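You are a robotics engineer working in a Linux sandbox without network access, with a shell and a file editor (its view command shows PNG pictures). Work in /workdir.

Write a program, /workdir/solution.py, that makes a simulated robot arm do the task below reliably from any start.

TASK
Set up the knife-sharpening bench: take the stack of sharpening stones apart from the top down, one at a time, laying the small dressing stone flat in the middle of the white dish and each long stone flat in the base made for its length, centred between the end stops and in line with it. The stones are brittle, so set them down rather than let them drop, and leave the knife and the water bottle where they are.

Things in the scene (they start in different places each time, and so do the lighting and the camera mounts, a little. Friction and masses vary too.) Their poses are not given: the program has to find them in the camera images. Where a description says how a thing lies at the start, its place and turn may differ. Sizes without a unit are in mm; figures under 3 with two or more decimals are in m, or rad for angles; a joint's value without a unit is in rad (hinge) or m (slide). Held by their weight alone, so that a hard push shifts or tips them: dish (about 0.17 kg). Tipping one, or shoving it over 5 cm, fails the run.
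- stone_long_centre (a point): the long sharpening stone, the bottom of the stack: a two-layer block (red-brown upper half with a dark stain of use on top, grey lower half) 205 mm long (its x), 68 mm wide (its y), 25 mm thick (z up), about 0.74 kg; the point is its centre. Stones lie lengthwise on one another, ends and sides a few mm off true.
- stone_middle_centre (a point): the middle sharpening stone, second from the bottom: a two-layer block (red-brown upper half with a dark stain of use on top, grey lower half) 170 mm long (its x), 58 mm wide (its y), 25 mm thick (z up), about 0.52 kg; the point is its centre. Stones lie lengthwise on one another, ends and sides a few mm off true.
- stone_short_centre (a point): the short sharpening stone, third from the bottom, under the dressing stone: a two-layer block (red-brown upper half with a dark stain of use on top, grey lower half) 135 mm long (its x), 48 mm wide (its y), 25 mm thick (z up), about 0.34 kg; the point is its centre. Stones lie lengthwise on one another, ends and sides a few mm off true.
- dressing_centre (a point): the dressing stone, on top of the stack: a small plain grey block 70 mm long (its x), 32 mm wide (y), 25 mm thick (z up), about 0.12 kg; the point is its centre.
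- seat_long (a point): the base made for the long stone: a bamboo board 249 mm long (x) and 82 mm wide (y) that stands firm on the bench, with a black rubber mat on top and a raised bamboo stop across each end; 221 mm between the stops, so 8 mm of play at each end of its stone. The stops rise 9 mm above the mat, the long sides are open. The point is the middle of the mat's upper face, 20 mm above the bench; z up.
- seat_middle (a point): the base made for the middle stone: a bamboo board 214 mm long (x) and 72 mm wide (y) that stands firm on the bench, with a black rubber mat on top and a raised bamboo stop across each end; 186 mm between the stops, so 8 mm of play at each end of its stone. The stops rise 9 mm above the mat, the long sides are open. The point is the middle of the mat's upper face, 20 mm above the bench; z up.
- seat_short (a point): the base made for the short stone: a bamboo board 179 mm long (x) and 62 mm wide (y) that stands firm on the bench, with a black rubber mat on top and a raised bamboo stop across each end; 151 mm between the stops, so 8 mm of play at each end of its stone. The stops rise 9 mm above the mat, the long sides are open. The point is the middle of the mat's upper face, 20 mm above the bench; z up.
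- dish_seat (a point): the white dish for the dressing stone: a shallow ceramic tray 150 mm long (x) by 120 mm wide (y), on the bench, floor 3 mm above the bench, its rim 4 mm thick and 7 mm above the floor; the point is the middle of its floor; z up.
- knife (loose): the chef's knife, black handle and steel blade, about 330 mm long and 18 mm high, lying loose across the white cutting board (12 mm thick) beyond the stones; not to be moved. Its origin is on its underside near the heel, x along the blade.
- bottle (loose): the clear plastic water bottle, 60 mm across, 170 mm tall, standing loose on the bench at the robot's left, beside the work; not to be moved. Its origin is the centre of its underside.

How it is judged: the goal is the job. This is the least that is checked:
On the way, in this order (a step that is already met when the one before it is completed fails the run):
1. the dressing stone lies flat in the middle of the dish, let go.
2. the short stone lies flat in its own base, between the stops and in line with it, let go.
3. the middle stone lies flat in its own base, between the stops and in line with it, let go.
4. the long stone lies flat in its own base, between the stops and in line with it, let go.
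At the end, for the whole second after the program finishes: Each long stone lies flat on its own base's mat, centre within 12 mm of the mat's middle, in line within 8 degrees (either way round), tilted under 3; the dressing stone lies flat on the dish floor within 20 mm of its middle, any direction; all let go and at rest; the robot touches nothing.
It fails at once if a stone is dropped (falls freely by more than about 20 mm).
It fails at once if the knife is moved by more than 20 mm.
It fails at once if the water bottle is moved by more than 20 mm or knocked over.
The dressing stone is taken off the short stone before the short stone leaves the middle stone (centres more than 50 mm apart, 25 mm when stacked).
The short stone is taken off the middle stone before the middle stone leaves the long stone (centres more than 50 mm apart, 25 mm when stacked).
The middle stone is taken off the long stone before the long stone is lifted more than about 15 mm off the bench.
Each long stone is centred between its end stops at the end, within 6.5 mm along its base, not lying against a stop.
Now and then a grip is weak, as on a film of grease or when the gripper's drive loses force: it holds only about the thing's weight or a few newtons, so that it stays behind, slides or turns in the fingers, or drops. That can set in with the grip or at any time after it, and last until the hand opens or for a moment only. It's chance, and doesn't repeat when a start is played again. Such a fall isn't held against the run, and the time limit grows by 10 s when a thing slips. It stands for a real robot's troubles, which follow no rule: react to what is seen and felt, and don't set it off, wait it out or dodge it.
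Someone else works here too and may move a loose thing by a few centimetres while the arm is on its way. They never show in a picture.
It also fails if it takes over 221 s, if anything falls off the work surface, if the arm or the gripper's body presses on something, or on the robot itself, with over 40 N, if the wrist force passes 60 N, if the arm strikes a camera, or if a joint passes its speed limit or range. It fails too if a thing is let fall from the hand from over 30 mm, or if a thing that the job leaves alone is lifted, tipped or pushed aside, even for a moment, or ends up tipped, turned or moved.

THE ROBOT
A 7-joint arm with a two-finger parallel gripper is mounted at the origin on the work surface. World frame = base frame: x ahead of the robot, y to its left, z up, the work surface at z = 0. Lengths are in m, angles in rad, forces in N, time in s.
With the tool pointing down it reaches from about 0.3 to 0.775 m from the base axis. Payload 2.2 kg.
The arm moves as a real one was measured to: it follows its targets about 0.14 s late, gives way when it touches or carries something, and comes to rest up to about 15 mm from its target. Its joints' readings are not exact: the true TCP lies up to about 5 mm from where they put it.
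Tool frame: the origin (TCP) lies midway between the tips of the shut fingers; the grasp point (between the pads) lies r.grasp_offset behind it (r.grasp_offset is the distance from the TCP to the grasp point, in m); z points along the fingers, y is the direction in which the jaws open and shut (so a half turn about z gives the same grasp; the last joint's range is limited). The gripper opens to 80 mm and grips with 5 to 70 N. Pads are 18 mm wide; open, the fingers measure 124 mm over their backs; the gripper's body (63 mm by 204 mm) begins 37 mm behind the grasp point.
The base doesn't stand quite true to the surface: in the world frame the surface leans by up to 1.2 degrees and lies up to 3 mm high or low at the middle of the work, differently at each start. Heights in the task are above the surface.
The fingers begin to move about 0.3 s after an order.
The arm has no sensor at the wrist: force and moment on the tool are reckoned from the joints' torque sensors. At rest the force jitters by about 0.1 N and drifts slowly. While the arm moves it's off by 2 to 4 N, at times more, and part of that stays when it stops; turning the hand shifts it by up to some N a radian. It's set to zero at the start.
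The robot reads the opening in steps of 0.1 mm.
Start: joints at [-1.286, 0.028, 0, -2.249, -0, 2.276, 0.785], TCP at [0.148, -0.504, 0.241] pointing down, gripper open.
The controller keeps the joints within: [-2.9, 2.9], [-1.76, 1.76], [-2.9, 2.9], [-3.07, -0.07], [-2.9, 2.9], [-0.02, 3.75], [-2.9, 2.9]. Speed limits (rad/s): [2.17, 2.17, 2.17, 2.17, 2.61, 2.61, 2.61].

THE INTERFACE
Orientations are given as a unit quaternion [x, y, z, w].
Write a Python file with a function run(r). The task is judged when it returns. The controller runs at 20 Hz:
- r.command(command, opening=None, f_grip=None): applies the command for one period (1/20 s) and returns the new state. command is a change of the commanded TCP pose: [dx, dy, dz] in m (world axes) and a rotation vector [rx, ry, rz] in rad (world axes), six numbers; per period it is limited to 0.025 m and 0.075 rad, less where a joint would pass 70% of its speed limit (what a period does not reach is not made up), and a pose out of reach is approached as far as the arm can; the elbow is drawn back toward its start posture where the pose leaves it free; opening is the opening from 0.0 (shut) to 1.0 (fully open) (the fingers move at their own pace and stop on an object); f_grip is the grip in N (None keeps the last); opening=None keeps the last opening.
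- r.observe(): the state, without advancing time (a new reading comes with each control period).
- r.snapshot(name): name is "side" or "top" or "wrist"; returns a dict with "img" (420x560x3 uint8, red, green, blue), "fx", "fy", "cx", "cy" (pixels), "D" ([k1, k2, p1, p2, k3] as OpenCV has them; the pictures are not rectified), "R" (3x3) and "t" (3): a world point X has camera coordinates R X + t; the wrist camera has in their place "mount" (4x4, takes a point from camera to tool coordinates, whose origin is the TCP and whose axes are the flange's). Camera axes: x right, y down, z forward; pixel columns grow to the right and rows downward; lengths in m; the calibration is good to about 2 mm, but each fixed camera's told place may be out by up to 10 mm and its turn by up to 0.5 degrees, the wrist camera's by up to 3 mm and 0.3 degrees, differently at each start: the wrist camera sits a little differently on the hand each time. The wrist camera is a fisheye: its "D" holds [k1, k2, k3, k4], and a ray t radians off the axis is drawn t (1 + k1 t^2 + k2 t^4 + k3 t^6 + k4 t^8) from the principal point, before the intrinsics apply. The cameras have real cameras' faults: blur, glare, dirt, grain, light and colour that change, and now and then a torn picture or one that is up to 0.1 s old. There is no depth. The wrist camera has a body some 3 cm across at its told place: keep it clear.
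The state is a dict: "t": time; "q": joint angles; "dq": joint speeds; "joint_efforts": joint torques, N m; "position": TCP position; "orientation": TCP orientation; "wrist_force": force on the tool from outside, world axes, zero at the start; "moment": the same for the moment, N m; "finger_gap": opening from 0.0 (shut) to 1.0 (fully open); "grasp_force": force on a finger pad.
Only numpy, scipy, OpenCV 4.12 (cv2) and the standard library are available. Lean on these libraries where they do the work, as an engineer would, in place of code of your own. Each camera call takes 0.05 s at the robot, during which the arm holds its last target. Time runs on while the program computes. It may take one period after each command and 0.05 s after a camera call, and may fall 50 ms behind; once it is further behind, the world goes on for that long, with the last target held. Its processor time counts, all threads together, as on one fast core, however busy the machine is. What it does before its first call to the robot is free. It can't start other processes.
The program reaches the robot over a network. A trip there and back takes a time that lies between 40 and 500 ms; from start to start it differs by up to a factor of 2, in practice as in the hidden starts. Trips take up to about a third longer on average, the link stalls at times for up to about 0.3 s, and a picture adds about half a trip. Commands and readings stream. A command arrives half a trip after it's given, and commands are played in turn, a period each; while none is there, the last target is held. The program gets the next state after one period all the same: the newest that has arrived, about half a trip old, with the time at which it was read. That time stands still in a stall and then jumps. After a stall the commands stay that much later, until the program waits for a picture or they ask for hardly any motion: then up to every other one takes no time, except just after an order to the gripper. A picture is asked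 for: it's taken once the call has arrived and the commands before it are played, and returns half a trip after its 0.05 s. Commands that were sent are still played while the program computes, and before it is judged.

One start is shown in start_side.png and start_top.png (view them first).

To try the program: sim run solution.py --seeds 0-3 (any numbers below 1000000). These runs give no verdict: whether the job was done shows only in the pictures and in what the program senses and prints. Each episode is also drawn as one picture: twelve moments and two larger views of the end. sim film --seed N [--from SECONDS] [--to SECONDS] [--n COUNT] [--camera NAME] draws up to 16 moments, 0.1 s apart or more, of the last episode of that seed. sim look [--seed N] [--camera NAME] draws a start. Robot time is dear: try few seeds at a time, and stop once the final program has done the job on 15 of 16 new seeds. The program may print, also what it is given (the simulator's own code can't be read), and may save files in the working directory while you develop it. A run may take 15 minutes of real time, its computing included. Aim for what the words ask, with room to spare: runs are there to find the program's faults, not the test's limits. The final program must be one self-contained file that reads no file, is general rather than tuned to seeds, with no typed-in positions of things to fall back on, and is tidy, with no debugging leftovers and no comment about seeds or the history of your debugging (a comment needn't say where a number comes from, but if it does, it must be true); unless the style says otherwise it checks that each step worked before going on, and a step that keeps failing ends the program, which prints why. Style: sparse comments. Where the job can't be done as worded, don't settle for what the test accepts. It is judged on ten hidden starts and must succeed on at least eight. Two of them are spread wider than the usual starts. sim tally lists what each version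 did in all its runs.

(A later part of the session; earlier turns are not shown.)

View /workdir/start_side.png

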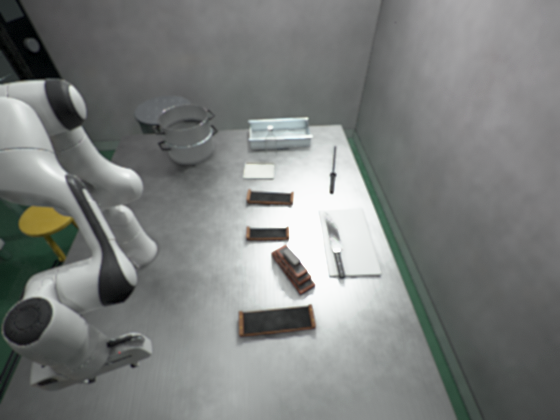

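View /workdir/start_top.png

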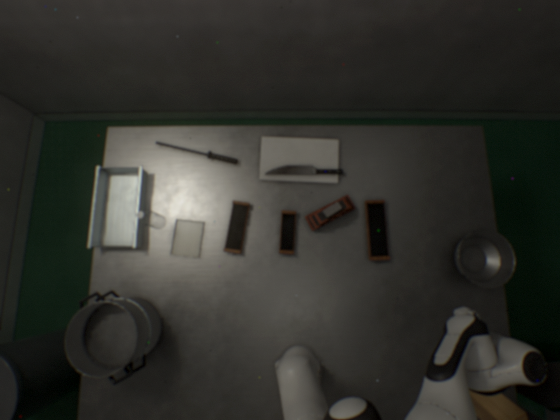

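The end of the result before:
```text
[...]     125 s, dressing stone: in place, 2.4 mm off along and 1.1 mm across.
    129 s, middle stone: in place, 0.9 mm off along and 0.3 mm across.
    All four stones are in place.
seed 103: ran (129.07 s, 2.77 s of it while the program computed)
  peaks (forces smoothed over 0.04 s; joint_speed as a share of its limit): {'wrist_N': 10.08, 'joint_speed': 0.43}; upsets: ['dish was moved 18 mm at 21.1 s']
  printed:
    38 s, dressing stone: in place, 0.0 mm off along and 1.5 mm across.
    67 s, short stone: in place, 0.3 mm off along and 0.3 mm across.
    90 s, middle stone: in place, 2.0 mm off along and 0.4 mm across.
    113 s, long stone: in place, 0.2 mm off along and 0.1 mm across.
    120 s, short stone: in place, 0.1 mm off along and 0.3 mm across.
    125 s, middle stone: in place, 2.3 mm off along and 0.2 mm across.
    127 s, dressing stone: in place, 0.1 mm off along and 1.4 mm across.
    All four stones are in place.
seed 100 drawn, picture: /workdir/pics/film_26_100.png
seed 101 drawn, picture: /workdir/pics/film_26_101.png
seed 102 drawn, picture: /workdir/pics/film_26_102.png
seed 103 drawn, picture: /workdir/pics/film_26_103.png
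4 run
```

```bash
cd /workdir && cat > ends.py <<'EOF'
import cv2,numpy as np,glob,sys,os
ims=[]
for s in sys.argv[1:]:
    f=max(glob.glob(f'pics/film_*_{s}.png'),key=os.path.getmtime);im=cv2.imread(f)
    row=np.hstack([cv2.resize(im[450:675,900:],(600,450),interpolation=cv2.INTER_CUBIC),im[675:]]);cv2.putText(row,s,(10,60),0,1,(0,255,255),2);ims.append(row)
cv2.imwrite('m.png',np.vstack(ims))
EOF
python3 ends.py 100 101 102 103; sim film --seed 100 --from 67 --to 72 --n 12 --camera wrist; sim tally | tail -3
```

View /workdir/m.png

```text
picture: /workdir/pics/part_2_100.png
version 12, debug.py: 1 runs, on seeds 2; peak wrist force 11 N, highest fall 0 mm, largest shift of a thing to be left alone 0 mm
version 13, offc.py: 1 runs, on seeds 8; peak wrist force 13 N, highest fall 0 mm, largest shift of a thing to be left alone 0 mm
version 14, solution.py as it stands: 4 runs, on seeds 100-103; peak wrist force 12 N, highest fall 0 mm, largest shift of a thing to be left alone 0 mm
```

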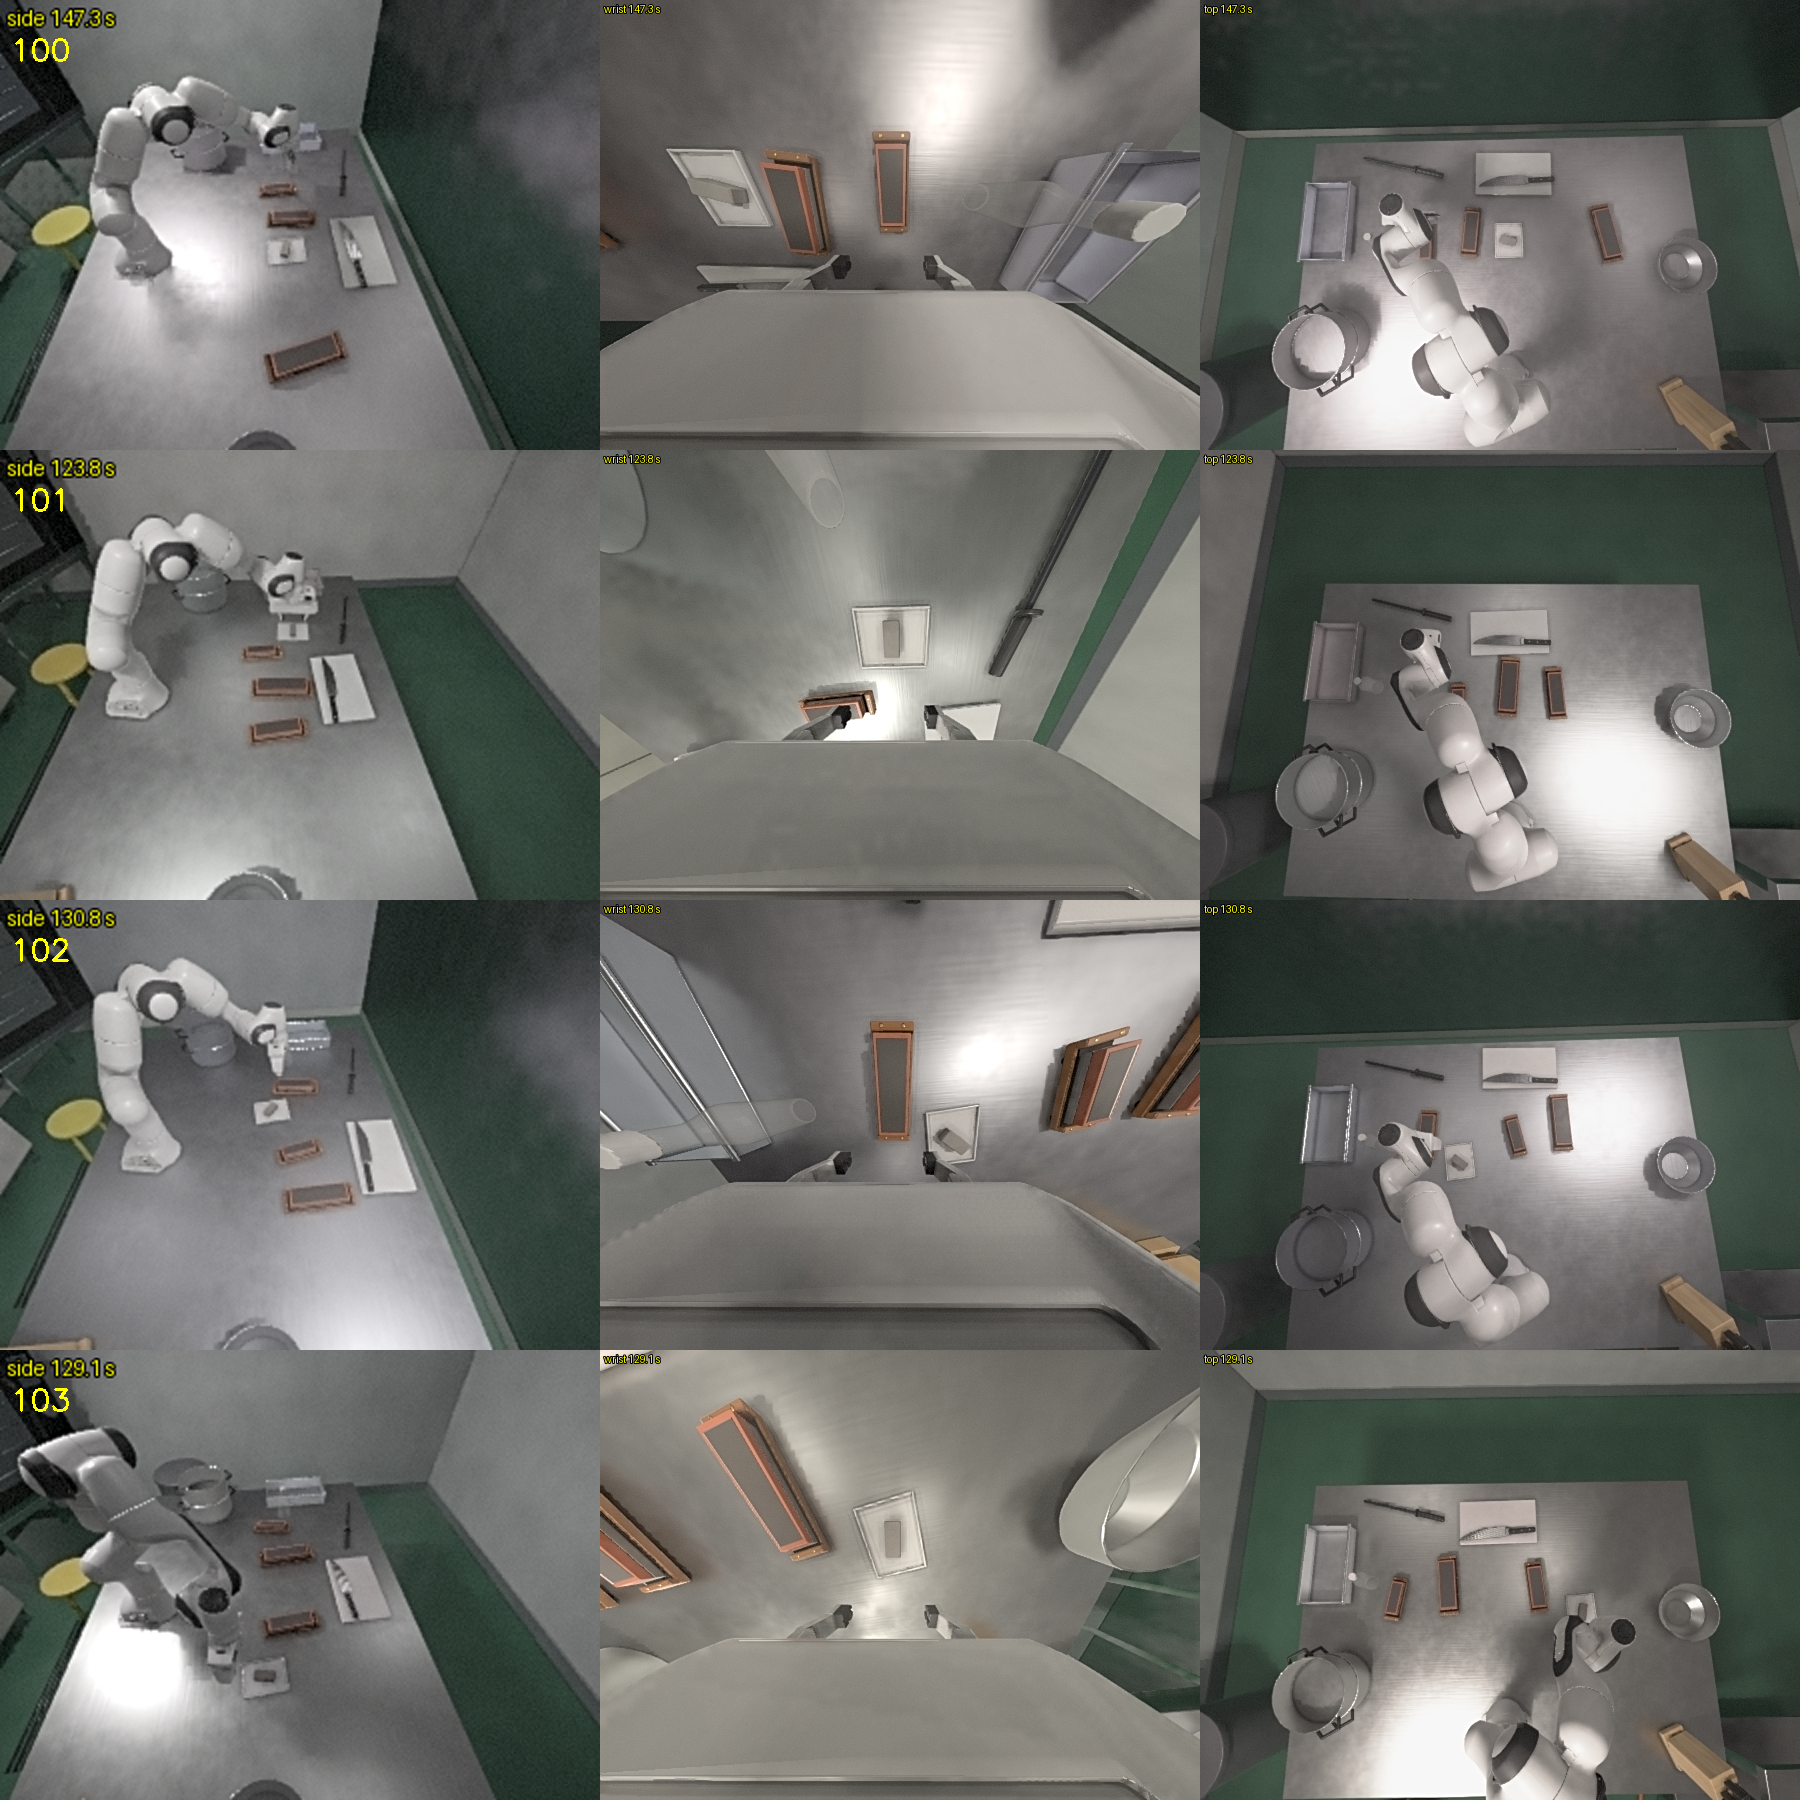

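View /workdir/pics/part_2_100.png

```bash
cd /workdir && sim run solution.py --seeds 104-107 2>&1 | grep -v drawn; python3 ends.py 104 105 106 107; sim tally | tail -1
```

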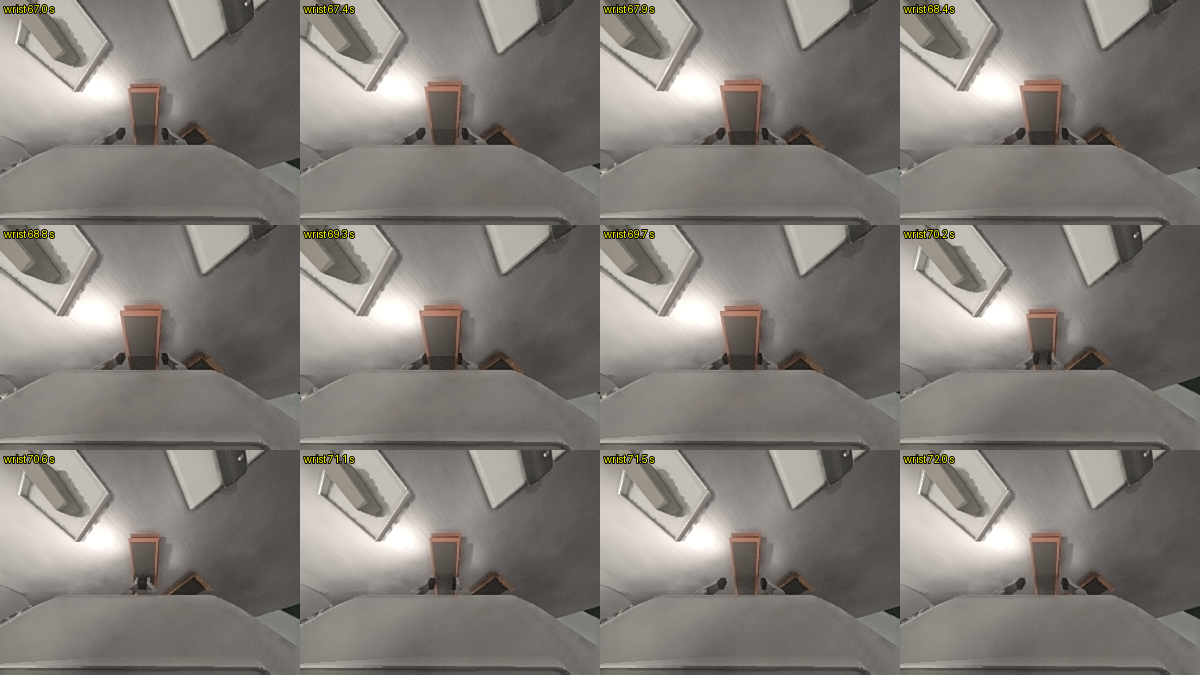

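```text
seed 104: ran (134.3 s, 2.57 s of it while the program computed)
  peaks (forces smoothed over 0.04 s; joint_speed as a share of its limit): {'wrist_N': 13.0, 'joint_speed': 0.32}
  printed:
    37 s, dressing stone: in place, 3.3 mm off along and 2.0 mm across.
    66 s, short stone: in place, 1.1 mm off along and 0.4 mm across.
    94 s, middle stone: in place, 0.3 mm off along and 0.1 mm across.
    123 s, long stone: in place, 0.2 mm off along and 0.3 mm across.
    127 s, short stone: in place, 0.7 mm off along and 0.4 mm across.
    130 s, middle stone: in place, 0.1 mm off along and 0.1 mm across.
    132 s, dressing stone: in place, 4.8 mm off along and 0.4 mm across.
    All four stones are in place.
seed 105: ran (129.58 s, 2.76 s of it while the program computed)
  peaks (forces smoothed over 0.04 s; joint_speed as a share of its limit): {'wrist_N': 11.82, 'joint_speed': 0.38}; upsets: ['dish was moved 29 mm at 22.7 s']
  printed:
    39 s, dressing stone: in place, 6.6 mm off along and 1.9 mm across.
    64 s, short stone: in place, 0.6 mm off along and 0.2 mm across.
    90 s, middle stone: in place, 0.9 mm off along and 0.7 mm across.
    118 s, long stone: in place, 0.5 mm off along and 0.0 mm across.
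    121 s, dressing stone: in place, 0.8 mm off along and 0.2 mm across.
    124 s, middle stone: in place, 0.8 mm off along and 0.7 mm across.
    128 s, short stone: in place, 0.8 mm off along and 0.2 mm across.
    All four stones are in place.
seed 106: ran (141.54 s, 2.98 s of it while the program computed)
  peaks (forces smoothed over 0.04 s; joint_speed as a share of its limit): {'wrist_N': 10.82, 'joint_speed': 0.49}
  printed:
    38 s, dressing stone: in place, 0.1 mm off along and 6.2 mm across.
    61 s, short stone: in place, 1.3 mm off along and 0.3 mm across.
    72 s, middle stone: it fell out of the fingers.
    103 s, middle stone: in place, 0.8 mm off along and 0.2 mm across.
    131 s, long stone: in place, 0.4 mm off along and 0.5 mm across.
    134 s, middle stone: in place, 0.6 mm off along and 0.4 mm across.
    136 s, short stone: in place, 1.3 mm off along and 0.3 mm across.
    140 s, dressing stone: in place, 3.0 mm off along and 4.3 mm across.
    All four stones are in place.
seed 107: ran (138.04 s, 2.75 s of it while the program computed)
  peaks (forces smoothed over 0.04 s; joint_speed as a share of its limit): {'wrist_N': 13.86, 'joint_speed': 0.43}
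  printed:
    38 s, dressing stone: in place, 1.7 mm off along and 4.0 mm across.
    65 s, short stone: in place, 1.6 mm off along and 0.1 mm across.
    94 s, middle stone: in place, 0.0 mm off along and 1.0 mm across.
    127 s, long stone: in place, 0.6 mm off along and 0.4 mm across.
    130 s, short stone: in place, 1.1 mm off along and 0.4 mm across.
    133 s, middle stone: in place, 0.1 mm off along and 1.0 mm across.
    136 s, dressing stone: in place, 2.5 mm off along and 4.5 mm across.
    All four stones are in place.
4 run
version 14, solution.py as it stands: 8 runs, on seeds 100-107; peak wrist force 14 N, highest fall 0 mm, largest shift of a thing to be left alone 0 mm
```

View /workdir/m.png

```bash
cd /workdir && sim run solution.py --seeds 108-111 2>&1 | grep -v drawn; sim tally | tail -1
```

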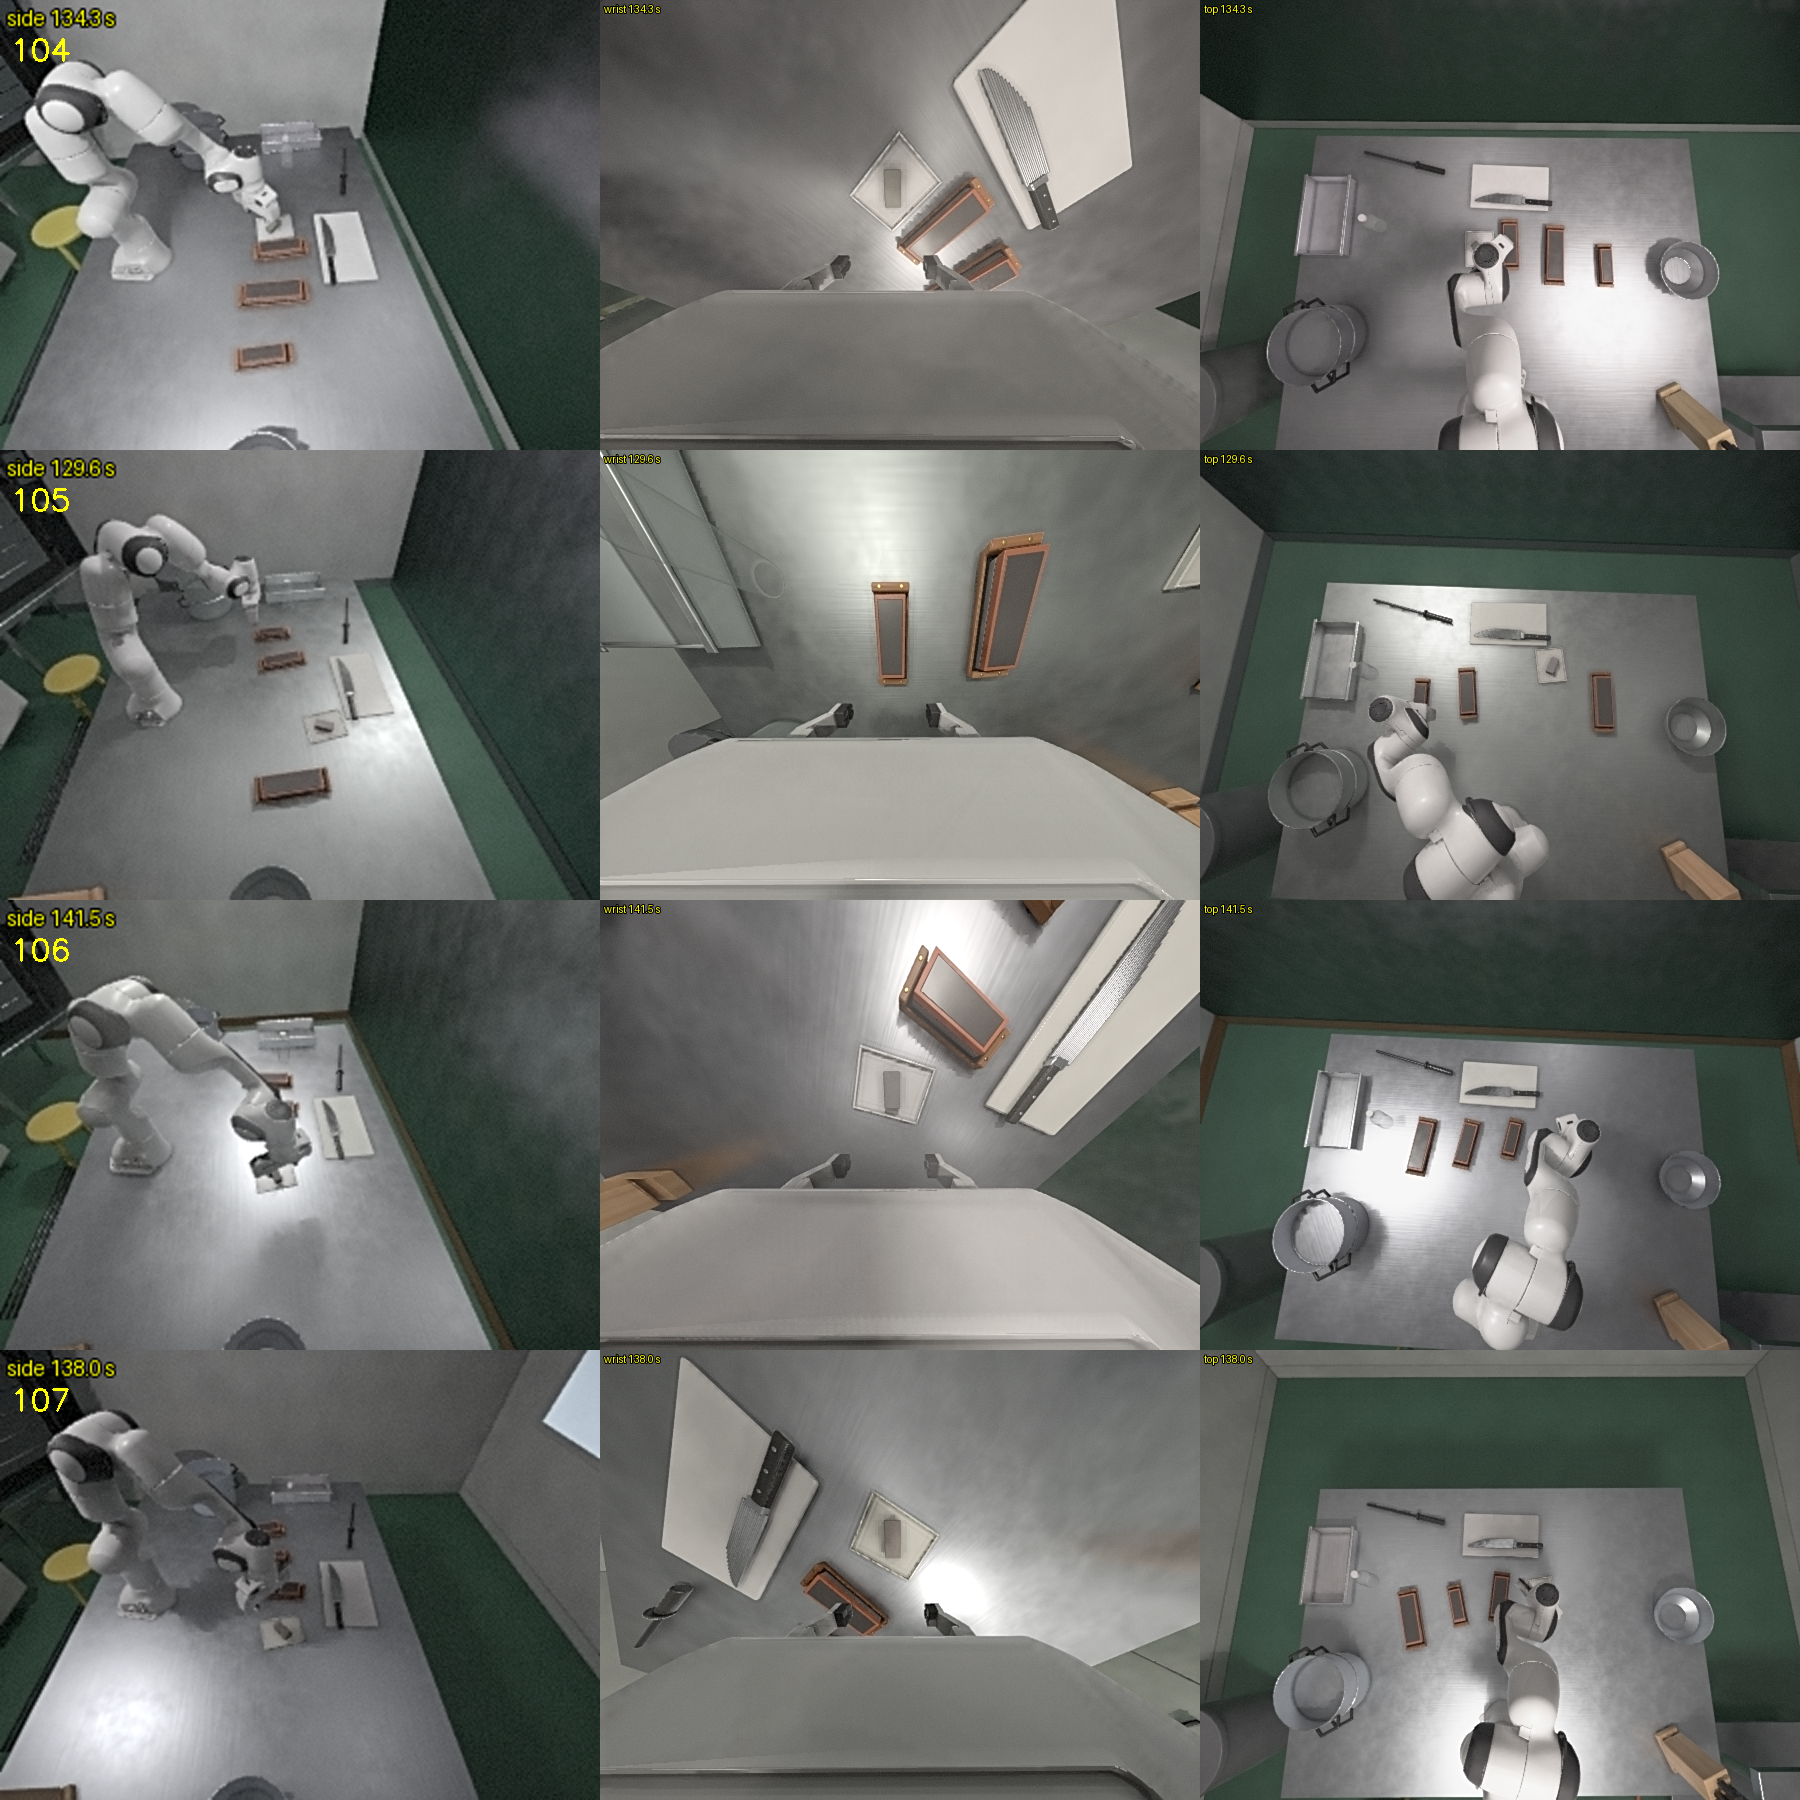

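```text
seed 108: ran (125.84 s, 2.68 s of it while the program computed)
  peaks (forces smoothed over 0.04 s; joint_speed as a share of its limit): {'wrist_N': 12.32, 'joint_speed': 0.48}; upsets: ['dish was moved 27 mm at 12.2 s']
  printed:
    37 s, dressing stone: in place, 1.6 mm off along and 0.2 mm across.
    61 s, short stone: in place, 1.8 mm off along and 0.2 mm across.
    87 s, middle stone: in place, 0.8 mm off along and 0.5 mm across.
    113 s, long stone: in place, 0.6 mm off along and 0.1 mm across.
    117 s, dressing stone: in place, 0.8 mm off along and 0.7 mm across.
    121 s, short stone: in place, 1.7 mm off along and 0.2 mm across.
    124 s, middle stone: in place, 1.0 mm off along and 0.4 mm across.
    All four stones are in place.
seed 109: ran (159.35 s, 2.37 s of it while the program computed)
  peaks (forces smoothed over 0.04 s; joint_speed as a share of its limit): {'wrist_N': 10.7, 'joint_speed': 0.51}
  printed:
    43 s, dressing stone: in place, 4.3 mm off along and 1.7 mm across.
    72 s, short stone: in place, 0.1 mm off along and 0.1 mm across.
    97 s, middle stone: in place, 2.1 mm off along and 0.2 mm across.
    123 s, long stone: in place, 0.4 mm off along and 0.4 mm across.
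    126 s, dressing stone: in place, 4.3 mm off along and 2.2 mm across.
    130 s, middle stone: in place, 1.9 mm off along and 0.3 mm across.
    158 s, short stone: in place, 1.1 mm off along and 0.1 mm across.
    All four stones are in place.
seed 110: ran (120.18 s, 2.39 s of it while the program computed)
  peaks (forces smoothed over 0.04 s; joint_speed as a share of its limit): {'wrist_N': 11.38, 'joint_speed': 0.34}
  printed:
    35 s, dressing stone: in place, 1.2 mm off along and 1.8 mm across.
    62 s, short stone: in place, 0.8 mm off along and 0.6 mm across.
    85 s, middle stone: in place, 0.7 mm off along and 0.7 mm across.
    108 s, long stone: in place, 0.4 mm off along and 1.0 mm across.
    111 s, middle stone: in place, 0.6 mm off along and 0.6 mm across.
    114 s, short stone: in place, 0.6 mm off along and 0.7 mm across.
    118 s, dressing stone: in place, 0.7 mm off along and 1.6 mm across.
    All four stones are in place.
seed 111: ran (111.66 s, 2.52 s of it while the program computed)
  peaks (forces smoothed over 0.04 s; joint_speed as a share of its limit): {'wrist_N': 12.8, 'joint_speed': 0.49}
  printed:
    33 s, dressing stone: in place, 2.1 mm off along and 0.4 mm across.
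    55 s, short stone: in place, 0.9 mm off along and 0.4 mm across.
    78 s, middle stone: in place, 0.7 mm off along and 0.4 mm across.
    100 s, long stone: in place, 0.2 mm off along and 0.5 mm across.
    103 s, middle stone: in place, 0.7 mm off along and 0.4 mm across.
    107 s, dressing stone: in place, 2.1 mm off along and 0.4 mm across.
    110 s, short stone: in place, 0.9 mm off along and 0.7 mm across.
    All four stones are in place.
4 run
version 14, solution.py as it stands: 12 runs, on seeds 100-111; peak wrist force 14 N, highest fall 0 mm, largest shift of a thing to be left alone 0 mm
```

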